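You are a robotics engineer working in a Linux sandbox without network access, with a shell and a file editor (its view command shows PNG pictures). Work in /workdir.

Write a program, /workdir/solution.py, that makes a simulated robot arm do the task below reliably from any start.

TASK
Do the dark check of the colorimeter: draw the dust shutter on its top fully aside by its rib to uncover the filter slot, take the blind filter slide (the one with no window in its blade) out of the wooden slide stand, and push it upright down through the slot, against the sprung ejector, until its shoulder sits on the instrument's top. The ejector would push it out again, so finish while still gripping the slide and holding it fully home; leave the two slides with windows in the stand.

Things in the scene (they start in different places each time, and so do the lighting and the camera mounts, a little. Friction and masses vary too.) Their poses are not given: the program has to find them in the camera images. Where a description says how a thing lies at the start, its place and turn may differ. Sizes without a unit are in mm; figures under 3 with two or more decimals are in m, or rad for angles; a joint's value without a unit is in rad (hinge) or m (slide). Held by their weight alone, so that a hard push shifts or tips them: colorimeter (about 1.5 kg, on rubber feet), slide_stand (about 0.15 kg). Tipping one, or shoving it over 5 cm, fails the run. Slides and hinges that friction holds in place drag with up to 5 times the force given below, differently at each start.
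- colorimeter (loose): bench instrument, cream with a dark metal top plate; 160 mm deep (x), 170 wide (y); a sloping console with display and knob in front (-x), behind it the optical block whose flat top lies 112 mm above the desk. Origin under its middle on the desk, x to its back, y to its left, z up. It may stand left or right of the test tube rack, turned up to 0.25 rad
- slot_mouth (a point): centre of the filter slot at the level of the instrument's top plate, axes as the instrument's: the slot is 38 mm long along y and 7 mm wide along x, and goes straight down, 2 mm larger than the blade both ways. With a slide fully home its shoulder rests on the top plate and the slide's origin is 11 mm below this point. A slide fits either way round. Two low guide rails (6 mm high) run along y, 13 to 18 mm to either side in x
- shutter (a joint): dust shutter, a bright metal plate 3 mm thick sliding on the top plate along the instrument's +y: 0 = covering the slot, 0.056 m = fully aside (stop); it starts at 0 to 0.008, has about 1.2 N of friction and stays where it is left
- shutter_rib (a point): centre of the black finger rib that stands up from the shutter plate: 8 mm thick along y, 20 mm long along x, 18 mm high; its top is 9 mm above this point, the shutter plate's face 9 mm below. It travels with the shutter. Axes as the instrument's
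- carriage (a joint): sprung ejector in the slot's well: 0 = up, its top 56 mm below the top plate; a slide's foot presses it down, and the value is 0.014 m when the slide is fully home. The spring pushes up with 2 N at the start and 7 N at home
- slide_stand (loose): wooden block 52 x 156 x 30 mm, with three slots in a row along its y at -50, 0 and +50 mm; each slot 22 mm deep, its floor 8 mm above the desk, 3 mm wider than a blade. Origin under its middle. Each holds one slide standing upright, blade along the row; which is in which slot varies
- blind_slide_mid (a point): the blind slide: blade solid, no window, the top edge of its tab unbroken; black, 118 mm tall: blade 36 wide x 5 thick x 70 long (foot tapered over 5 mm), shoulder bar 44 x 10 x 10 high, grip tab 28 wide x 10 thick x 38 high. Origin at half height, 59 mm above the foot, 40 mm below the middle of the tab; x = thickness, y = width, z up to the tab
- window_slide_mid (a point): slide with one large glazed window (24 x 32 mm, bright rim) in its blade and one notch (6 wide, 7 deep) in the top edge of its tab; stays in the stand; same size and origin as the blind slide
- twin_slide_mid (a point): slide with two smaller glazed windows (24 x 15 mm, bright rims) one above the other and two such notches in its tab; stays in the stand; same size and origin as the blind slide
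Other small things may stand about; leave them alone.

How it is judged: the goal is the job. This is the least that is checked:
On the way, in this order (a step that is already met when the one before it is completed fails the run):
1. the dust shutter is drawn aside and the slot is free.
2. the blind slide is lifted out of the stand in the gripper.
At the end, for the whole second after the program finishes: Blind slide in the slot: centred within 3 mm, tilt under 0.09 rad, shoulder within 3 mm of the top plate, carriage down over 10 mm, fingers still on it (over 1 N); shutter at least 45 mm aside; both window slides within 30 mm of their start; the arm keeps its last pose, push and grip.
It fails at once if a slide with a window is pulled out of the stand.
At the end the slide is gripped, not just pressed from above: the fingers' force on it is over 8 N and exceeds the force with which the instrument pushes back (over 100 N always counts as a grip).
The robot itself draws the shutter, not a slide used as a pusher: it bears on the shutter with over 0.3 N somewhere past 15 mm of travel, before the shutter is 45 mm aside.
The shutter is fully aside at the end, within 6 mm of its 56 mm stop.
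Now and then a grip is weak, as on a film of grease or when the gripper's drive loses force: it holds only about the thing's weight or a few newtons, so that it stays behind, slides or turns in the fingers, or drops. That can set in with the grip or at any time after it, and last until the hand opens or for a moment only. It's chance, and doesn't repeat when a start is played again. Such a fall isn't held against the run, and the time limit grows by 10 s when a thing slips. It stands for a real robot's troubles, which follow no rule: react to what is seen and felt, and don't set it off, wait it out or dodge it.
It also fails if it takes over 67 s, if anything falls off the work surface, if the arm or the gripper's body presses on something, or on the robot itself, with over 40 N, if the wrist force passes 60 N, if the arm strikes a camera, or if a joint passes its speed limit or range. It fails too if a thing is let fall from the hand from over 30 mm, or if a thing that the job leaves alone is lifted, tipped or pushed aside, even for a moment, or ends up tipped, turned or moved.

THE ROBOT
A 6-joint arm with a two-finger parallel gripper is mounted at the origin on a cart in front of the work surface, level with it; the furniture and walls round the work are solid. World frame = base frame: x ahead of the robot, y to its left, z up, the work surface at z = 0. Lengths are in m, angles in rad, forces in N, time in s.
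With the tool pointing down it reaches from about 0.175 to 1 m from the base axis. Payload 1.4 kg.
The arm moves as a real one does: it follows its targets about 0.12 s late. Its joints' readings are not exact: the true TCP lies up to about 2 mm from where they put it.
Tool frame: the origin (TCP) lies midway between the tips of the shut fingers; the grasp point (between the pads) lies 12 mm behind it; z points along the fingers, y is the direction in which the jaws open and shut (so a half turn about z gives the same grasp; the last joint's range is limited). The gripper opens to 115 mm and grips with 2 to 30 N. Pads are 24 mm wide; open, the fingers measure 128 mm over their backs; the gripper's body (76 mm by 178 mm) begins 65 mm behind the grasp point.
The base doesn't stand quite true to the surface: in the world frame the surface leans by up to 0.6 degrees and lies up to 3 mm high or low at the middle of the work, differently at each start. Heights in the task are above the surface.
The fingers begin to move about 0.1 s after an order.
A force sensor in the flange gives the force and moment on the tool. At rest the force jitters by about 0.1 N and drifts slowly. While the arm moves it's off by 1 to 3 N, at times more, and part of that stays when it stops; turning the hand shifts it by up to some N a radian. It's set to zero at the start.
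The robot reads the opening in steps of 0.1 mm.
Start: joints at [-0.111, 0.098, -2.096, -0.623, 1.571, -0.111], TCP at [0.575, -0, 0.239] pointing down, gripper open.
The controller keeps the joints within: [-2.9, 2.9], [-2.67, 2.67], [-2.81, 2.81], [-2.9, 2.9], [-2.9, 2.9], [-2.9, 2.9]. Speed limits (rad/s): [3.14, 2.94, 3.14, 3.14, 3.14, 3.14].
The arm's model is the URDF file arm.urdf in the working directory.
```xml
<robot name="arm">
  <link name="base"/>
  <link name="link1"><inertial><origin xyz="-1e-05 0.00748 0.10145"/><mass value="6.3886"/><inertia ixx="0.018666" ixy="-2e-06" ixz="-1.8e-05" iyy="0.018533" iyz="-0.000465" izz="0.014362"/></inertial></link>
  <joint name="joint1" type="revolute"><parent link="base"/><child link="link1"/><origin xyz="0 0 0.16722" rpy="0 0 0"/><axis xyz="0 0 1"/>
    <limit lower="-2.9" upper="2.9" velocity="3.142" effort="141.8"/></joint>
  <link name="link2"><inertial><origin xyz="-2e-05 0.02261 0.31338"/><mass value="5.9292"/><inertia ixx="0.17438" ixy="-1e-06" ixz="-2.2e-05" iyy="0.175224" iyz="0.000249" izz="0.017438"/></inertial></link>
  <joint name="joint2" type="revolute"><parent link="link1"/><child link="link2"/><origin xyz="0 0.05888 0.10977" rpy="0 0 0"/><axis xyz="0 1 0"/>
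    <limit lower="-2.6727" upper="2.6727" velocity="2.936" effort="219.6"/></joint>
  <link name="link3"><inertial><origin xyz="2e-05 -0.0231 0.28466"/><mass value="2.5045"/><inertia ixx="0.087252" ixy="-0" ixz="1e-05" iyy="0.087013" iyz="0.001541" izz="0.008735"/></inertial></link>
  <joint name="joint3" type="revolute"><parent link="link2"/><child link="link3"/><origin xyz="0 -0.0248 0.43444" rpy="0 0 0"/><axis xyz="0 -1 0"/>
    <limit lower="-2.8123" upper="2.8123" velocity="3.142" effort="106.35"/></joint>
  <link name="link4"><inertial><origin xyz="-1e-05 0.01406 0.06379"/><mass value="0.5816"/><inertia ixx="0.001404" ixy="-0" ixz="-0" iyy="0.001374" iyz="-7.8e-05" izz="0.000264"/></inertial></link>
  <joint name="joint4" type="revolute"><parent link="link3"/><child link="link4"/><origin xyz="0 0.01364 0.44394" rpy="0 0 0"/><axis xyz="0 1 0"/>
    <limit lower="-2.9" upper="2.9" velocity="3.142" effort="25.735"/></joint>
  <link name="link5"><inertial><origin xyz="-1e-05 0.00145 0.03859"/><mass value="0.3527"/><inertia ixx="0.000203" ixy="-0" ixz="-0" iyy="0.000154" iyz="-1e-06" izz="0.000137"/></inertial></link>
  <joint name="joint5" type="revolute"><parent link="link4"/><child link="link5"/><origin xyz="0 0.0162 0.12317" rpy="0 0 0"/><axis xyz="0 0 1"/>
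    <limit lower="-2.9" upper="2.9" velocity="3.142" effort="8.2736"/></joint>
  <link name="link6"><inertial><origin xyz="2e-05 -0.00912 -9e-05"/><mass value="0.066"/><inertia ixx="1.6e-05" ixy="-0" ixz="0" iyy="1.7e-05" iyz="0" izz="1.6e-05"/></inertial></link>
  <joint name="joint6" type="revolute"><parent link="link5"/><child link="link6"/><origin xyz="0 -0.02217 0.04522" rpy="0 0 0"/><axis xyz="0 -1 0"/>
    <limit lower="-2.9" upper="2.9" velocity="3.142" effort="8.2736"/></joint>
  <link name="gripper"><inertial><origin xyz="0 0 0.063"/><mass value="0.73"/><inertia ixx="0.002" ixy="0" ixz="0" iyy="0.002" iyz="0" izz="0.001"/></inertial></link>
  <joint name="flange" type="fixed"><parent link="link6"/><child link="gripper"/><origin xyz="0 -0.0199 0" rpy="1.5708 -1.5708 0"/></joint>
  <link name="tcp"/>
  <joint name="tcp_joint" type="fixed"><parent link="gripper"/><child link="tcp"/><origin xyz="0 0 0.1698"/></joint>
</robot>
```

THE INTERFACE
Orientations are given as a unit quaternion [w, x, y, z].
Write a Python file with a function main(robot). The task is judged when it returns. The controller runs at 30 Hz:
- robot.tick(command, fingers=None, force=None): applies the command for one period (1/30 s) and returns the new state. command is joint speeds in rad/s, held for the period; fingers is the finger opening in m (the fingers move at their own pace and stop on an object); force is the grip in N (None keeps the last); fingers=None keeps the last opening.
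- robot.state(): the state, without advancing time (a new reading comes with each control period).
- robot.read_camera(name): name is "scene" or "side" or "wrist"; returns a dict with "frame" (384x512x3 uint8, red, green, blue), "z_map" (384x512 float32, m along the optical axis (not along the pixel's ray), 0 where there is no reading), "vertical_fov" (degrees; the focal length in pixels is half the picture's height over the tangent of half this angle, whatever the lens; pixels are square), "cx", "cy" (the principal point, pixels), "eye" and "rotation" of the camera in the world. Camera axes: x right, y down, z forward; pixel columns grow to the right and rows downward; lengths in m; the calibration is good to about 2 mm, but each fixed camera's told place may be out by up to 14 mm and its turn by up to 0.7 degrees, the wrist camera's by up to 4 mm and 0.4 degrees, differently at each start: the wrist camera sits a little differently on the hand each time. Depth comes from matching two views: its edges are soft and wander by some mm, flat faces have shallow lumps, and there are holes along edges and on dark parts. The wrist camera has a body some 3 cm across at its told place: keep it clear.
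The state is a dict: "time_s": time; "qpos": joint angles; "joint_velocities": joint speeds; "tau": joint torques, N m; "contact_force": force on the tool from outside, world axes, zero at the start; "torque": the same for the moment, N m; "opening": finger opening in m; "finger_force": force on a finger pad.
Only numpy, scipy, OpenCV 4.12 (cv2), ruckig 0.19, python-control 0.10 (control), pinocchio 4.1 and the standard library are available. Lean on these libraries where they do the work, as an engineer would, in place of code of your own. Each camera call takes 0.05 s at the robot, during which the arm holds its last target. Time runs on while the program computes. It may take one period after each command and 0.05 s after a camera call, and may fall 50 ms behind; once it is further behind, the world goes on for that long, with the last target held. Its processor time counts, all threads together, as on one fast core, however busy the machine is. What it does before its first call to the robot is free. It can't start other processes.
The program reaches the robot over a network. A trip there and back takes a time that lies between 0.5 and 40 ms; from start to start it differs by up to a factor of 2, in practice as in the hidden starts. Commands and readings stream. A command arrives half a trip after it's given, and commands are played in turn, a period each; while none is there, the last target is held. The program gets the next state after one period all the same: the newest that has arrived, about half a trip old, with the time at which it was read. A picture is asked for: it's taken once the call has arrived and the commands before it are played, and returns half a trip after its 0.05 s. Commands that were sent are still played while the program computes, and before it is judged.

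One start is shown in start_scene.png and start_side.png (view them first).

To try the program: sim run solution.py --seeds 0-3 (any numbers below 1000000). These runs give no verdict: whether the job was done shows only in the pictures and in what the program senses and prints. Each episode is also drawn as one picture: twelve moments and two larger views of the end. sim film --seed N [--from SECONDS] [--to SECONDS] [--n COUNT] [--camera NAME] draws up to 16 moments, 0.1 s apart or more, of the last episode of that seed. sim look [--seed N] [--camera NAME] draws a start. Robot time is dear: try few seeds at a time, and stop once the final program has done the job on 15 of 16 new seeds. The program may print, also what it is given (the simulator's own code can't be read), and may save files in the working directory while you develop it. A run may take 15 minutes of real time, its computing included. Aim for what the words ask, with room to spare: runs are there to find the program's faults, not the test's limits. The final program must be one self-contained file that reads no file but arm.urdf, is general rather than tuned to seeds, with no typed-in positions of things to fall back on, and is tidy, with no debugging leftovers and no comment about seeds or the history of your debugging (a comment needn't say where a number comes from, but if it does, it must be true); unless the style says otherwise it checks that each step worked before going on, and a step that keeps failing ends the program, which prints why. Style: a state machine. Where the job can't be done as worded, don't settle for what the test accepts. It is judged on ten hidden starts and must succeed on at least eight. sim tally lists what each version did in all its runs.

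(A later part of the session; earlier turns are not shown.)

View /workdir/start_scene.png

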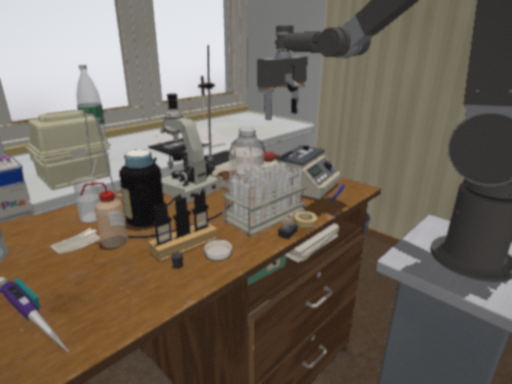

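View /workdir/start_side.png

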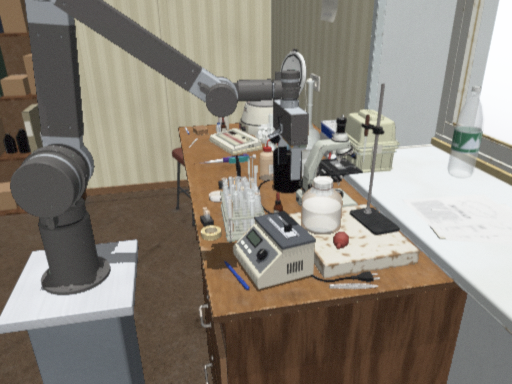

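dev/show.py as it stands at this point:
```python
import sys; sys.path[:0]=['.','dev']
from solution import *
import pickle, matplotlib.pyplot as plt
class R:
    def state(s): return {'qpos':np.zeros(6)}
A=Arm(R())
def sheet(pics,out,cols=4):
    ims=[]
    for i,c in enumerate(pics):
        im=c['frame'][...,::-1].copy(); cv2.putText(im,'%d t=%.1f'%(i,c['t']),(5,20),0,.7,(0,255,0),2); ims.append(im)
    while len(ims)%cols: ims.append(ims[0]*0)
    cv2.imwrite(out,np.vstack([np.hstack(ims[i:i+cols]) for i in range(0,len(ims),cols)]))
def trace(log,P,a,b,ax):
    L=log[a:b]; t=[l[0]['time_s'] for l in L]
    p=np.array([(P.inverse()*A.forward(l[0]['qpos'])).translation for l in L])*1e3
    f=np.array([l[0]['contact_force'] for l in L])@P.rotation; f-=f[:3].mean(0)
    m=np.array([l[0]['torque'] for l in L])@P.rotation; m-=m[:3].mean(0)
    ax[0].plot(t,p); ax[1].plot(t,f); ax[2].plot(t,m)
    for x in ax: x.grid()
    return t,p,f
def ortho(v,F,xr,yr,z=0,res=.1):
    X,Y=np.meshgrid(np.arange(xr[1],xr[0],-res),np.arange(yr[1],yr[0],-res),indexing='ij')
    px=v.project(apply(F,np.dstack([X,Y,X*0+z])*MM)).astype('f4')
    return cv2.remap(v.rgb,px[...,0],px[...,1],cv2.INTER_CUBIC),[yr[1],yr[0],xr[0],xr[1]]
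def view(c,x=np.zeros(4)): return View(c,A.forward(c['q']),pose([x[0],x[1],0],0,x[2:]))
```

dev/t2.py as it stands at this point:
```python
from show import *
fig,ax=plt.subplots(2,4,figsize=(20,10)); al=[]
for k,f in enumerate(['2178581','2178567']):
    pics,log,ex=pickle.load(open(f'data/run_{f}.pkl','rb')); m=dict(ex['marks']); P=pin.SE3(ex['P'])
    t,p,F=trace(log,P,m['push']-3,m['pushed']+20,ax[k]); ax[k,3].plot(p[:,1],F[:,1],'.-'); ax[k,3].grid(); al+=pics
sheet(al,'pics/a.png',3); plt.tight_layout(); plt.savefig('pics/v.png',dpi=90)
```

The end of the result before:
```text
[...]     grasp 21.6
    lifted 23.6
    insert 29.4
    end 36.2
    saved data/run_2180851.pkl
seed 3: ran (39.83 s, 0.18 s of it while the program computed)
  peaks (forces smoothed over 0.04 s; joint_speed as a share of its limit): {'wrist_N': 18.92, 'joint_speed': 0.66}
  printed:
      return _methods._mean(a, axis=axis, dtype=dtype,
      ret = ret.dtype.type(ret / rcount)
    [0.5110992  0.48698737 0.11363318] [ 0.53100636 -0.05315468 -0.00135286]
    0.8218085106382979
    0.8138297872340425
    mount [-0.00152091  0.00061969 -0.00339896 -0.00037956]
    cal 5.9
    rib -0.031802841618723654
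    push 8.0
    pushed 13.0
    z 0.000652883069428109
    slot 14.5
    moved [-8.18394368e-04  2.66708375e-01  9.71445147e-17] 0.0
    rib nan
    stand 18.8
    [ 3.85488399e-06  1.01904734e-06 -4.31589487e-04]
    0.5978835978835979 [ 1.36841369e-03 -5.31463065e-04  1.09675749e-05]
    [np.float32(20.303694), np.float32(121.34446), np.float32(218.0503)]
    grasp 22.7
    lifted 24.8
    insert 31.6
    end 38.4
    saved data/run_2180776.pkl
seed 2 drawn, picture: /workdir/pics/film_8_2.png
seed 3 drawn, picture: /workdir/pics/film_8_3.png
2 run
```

```bash
cd /workdir; cat > dev/t2.py <<'E'
from show import *
fig,ax=plt.subplots(4,4,figsize=(20,17)); al=[]
for k,f in enumerate(sys.argv[1:]):
    pics,log,ex=pickle.load(open(f'data/run_{f}.pkl','rb')); m=dict(ex['marks']); P=pin.SE3(ex['P'])
    t,p,F=trace(log,P,m['push']-3,m['pushed']+20,ax[k]); ax[k,3].plot(p[:,1],F[:,1],'.-'); ax[k,3].grid(); al+=pics[3:]
    t,p,F=trace(log,pin.SE3(ex['P2']),m['insert']-3,m['end'],ax[k+2]); ax[k+2,3].plot(p[:,2],F,'.-'); ax[k+2,3].grid()
    print(log[-1][0]['opening'],log[-1][0]['finger_force'])
sheet(al,'pics/a.png',4); plt.tight_layout(); plt.savefig('pics/v.png',dpi=90)
E
python dev/t2.py 2180851 2180776
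```

View /workdir/pics/a.png

View /workdir/pics/v.png

```text
0.0099 29.999989606440067
0.0099 10.729153901338577
```

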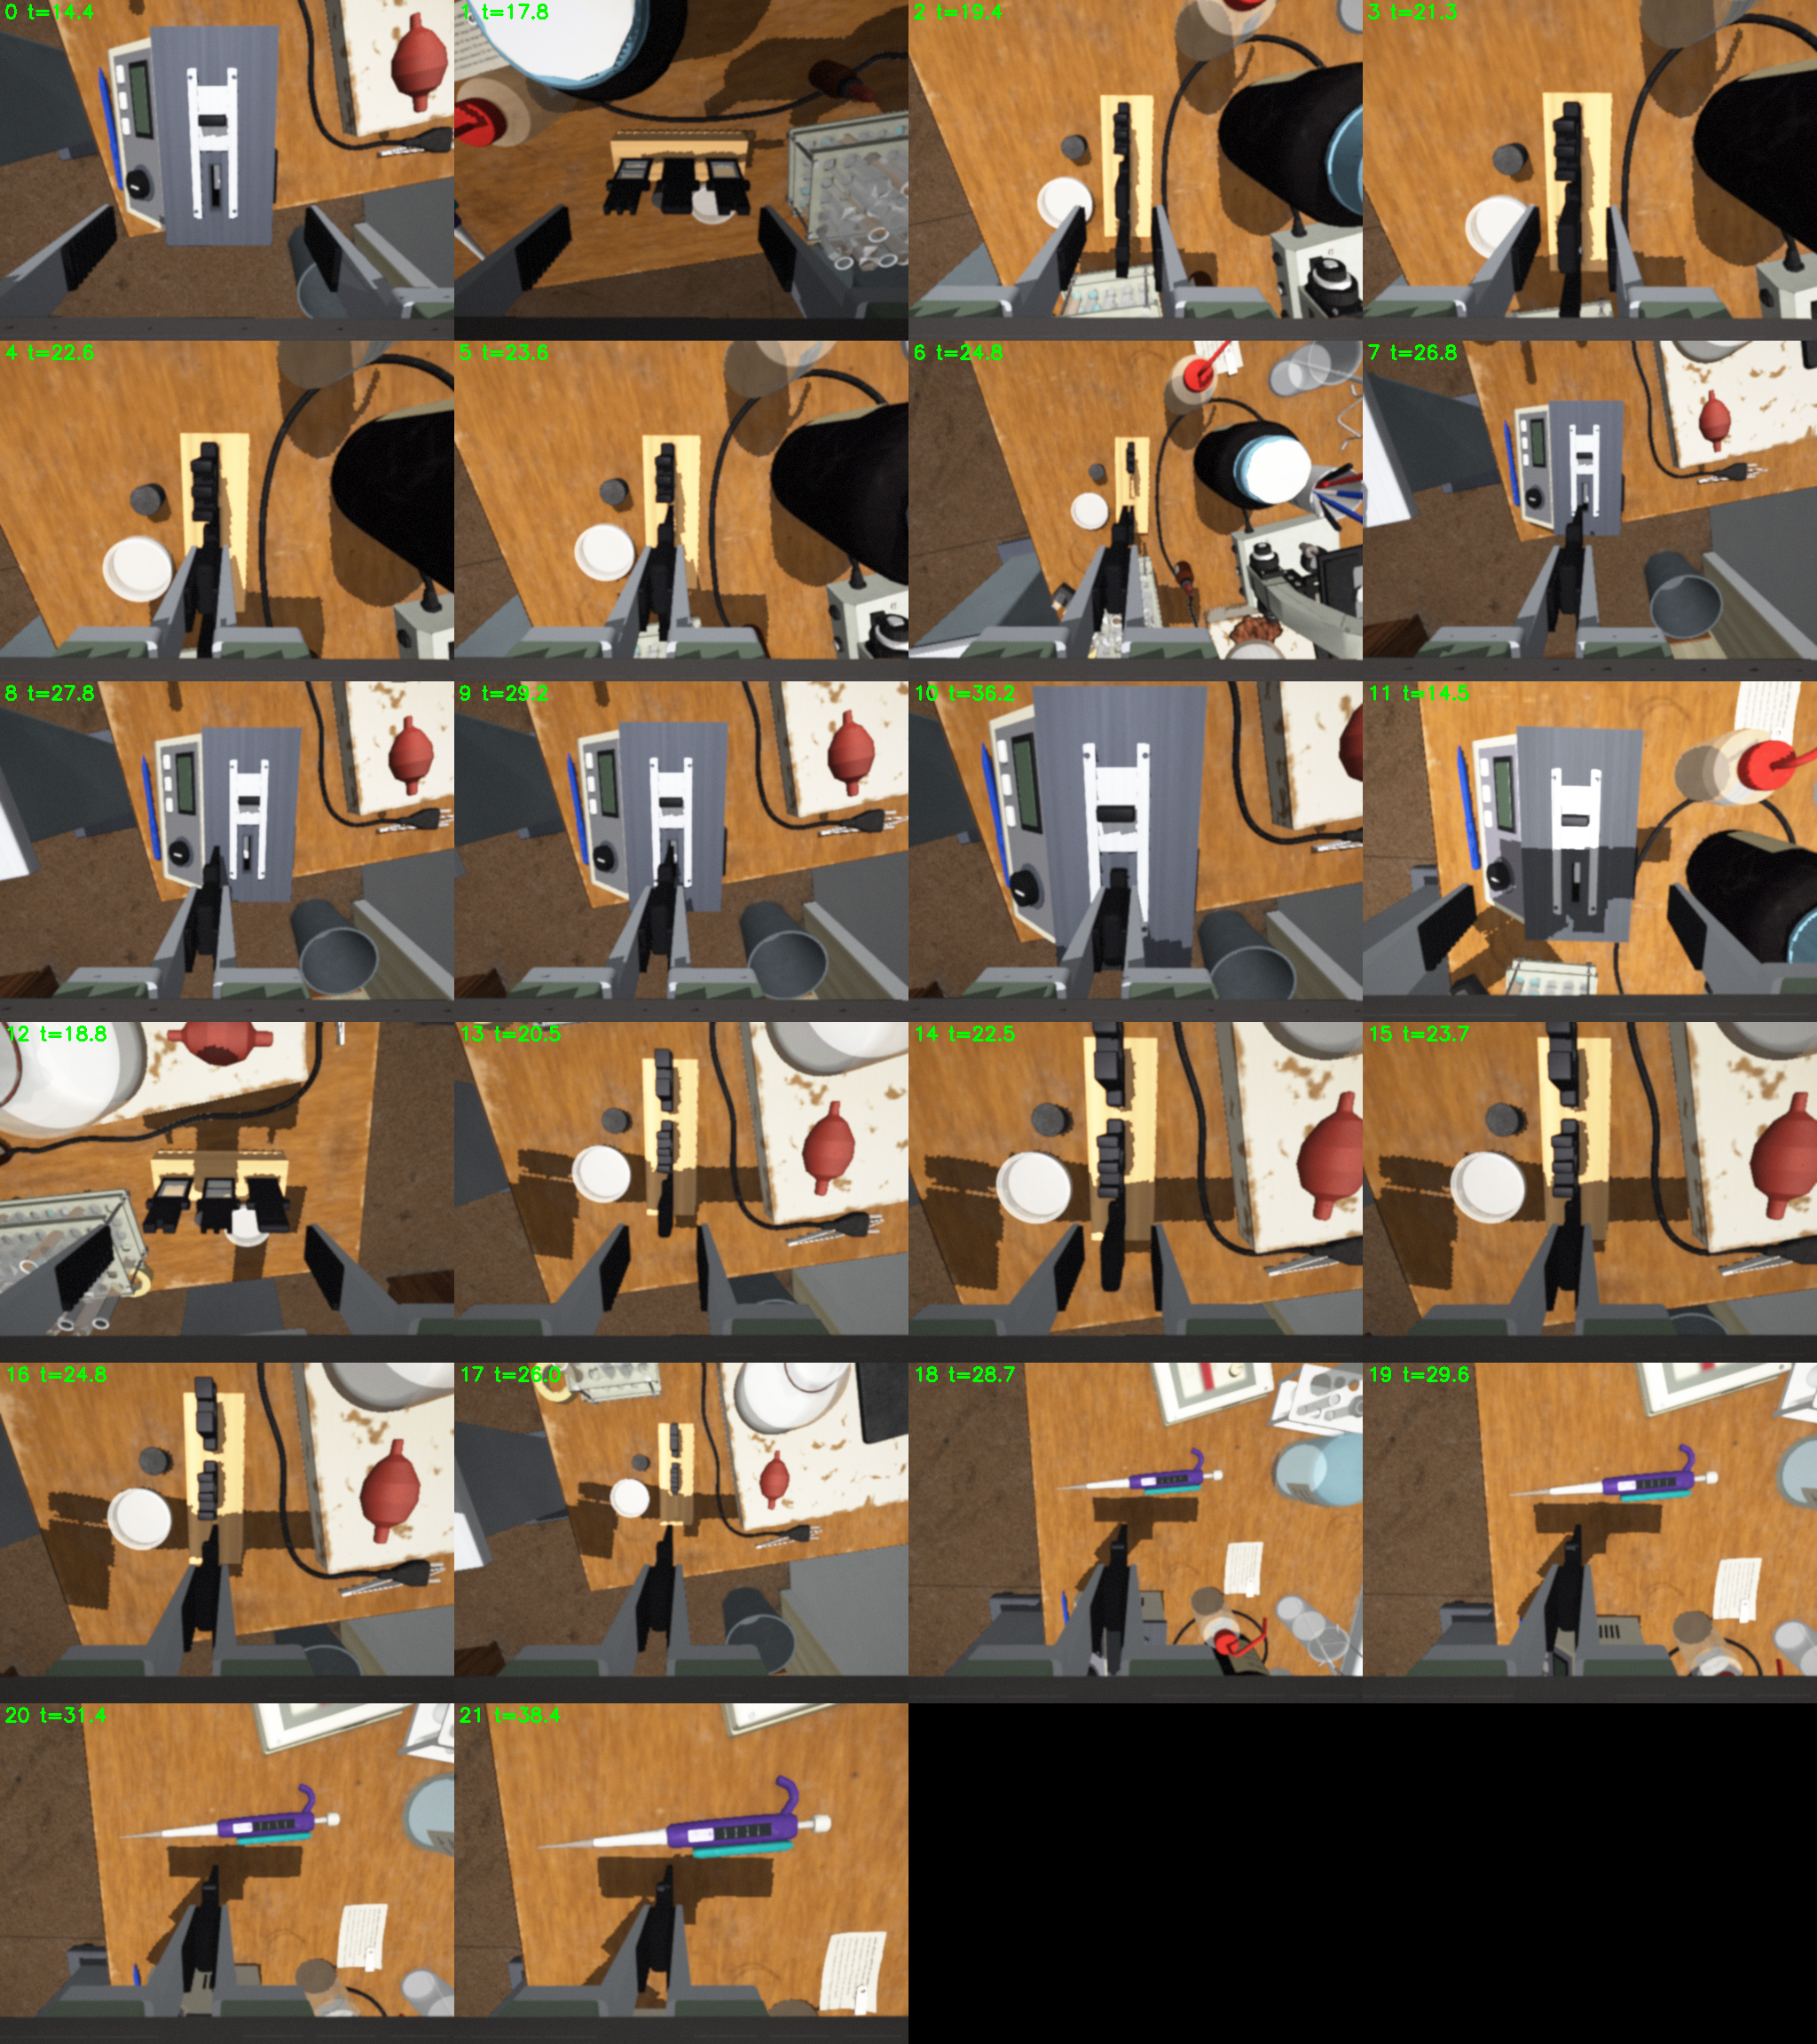

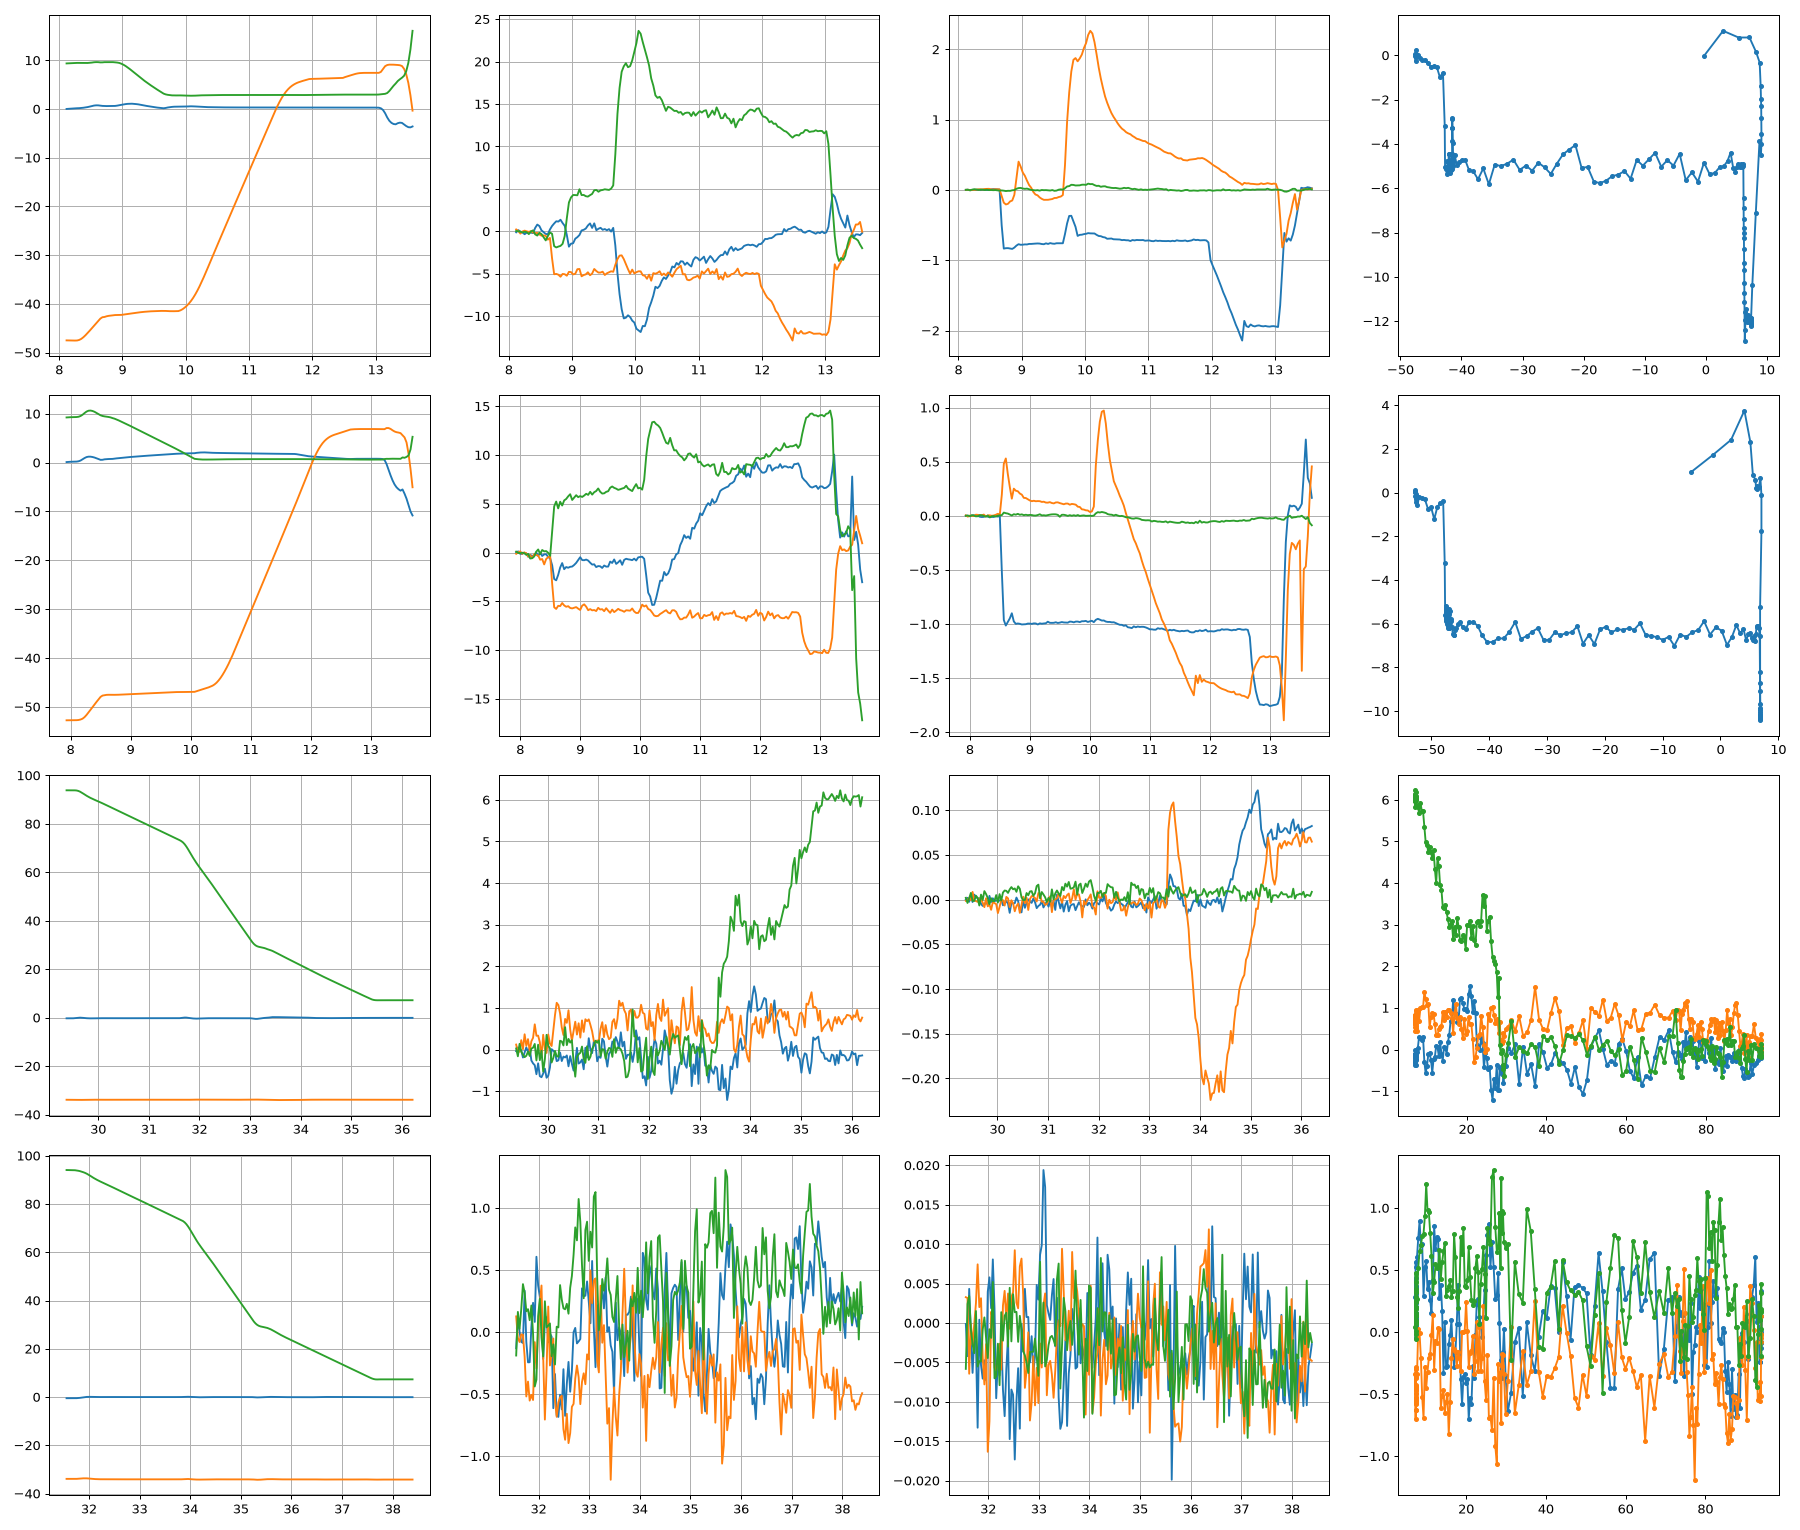

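```bash
cd /workdir; cat > dev/t4.py <<'E'
from show import *
fig,ax=plt.subplots(4,4,figsize=(20,18))
for k,f in enumerate(['2180851','2180776']):
    pics,log,ex=pickle.load(open(f'data/run_{f}.pkl','rb'))
    t=[l[0]['time_s'] for l in log]; ax[2*k,0].plot(t,[l[0]['finger_force'] for l in log]); ax[2*k,0].plot(t,[l[0]['opening']*1e3 for l in log]); ax[2*k,0].set_ylim(-1,45)
    for j,i in enumerate([8,11,13]):
        v=view(pics[i],ex['me']); ax[2*k,j+1].imshow((v.rgb/255)**.6); ax[2*k,j+1].axis([170,300,340,160])
        H=shifted(v.hand,yaw=-QUARTER); q=v.local(H)*1e3; m=(abs(q[:,0])<4)&(abs(q[:,1])<40)&(q[:,2]>-110)
        ax[2*k+1,j+1].scatter(q[m,1],q[m,2],c=v.value[v.valid][m],s=4,vmax=100); ax[2*k+1,j+1].grid(); ax[2*k+1,j+1].axis([-40,40,-110,70])
    v=view(pics[11],ex['me']); ax[2*k+1,0].imshow(v.depth,vmin=.08,vmax=.3,cmap='turbo'); ax[2*k+1,0].axis([170,300,340,160])
plt.tight_layout(); plt.savefig('pics/v.png',dpi=90)
E
python dev/t4.py
```

View /workdir/pics/v.png

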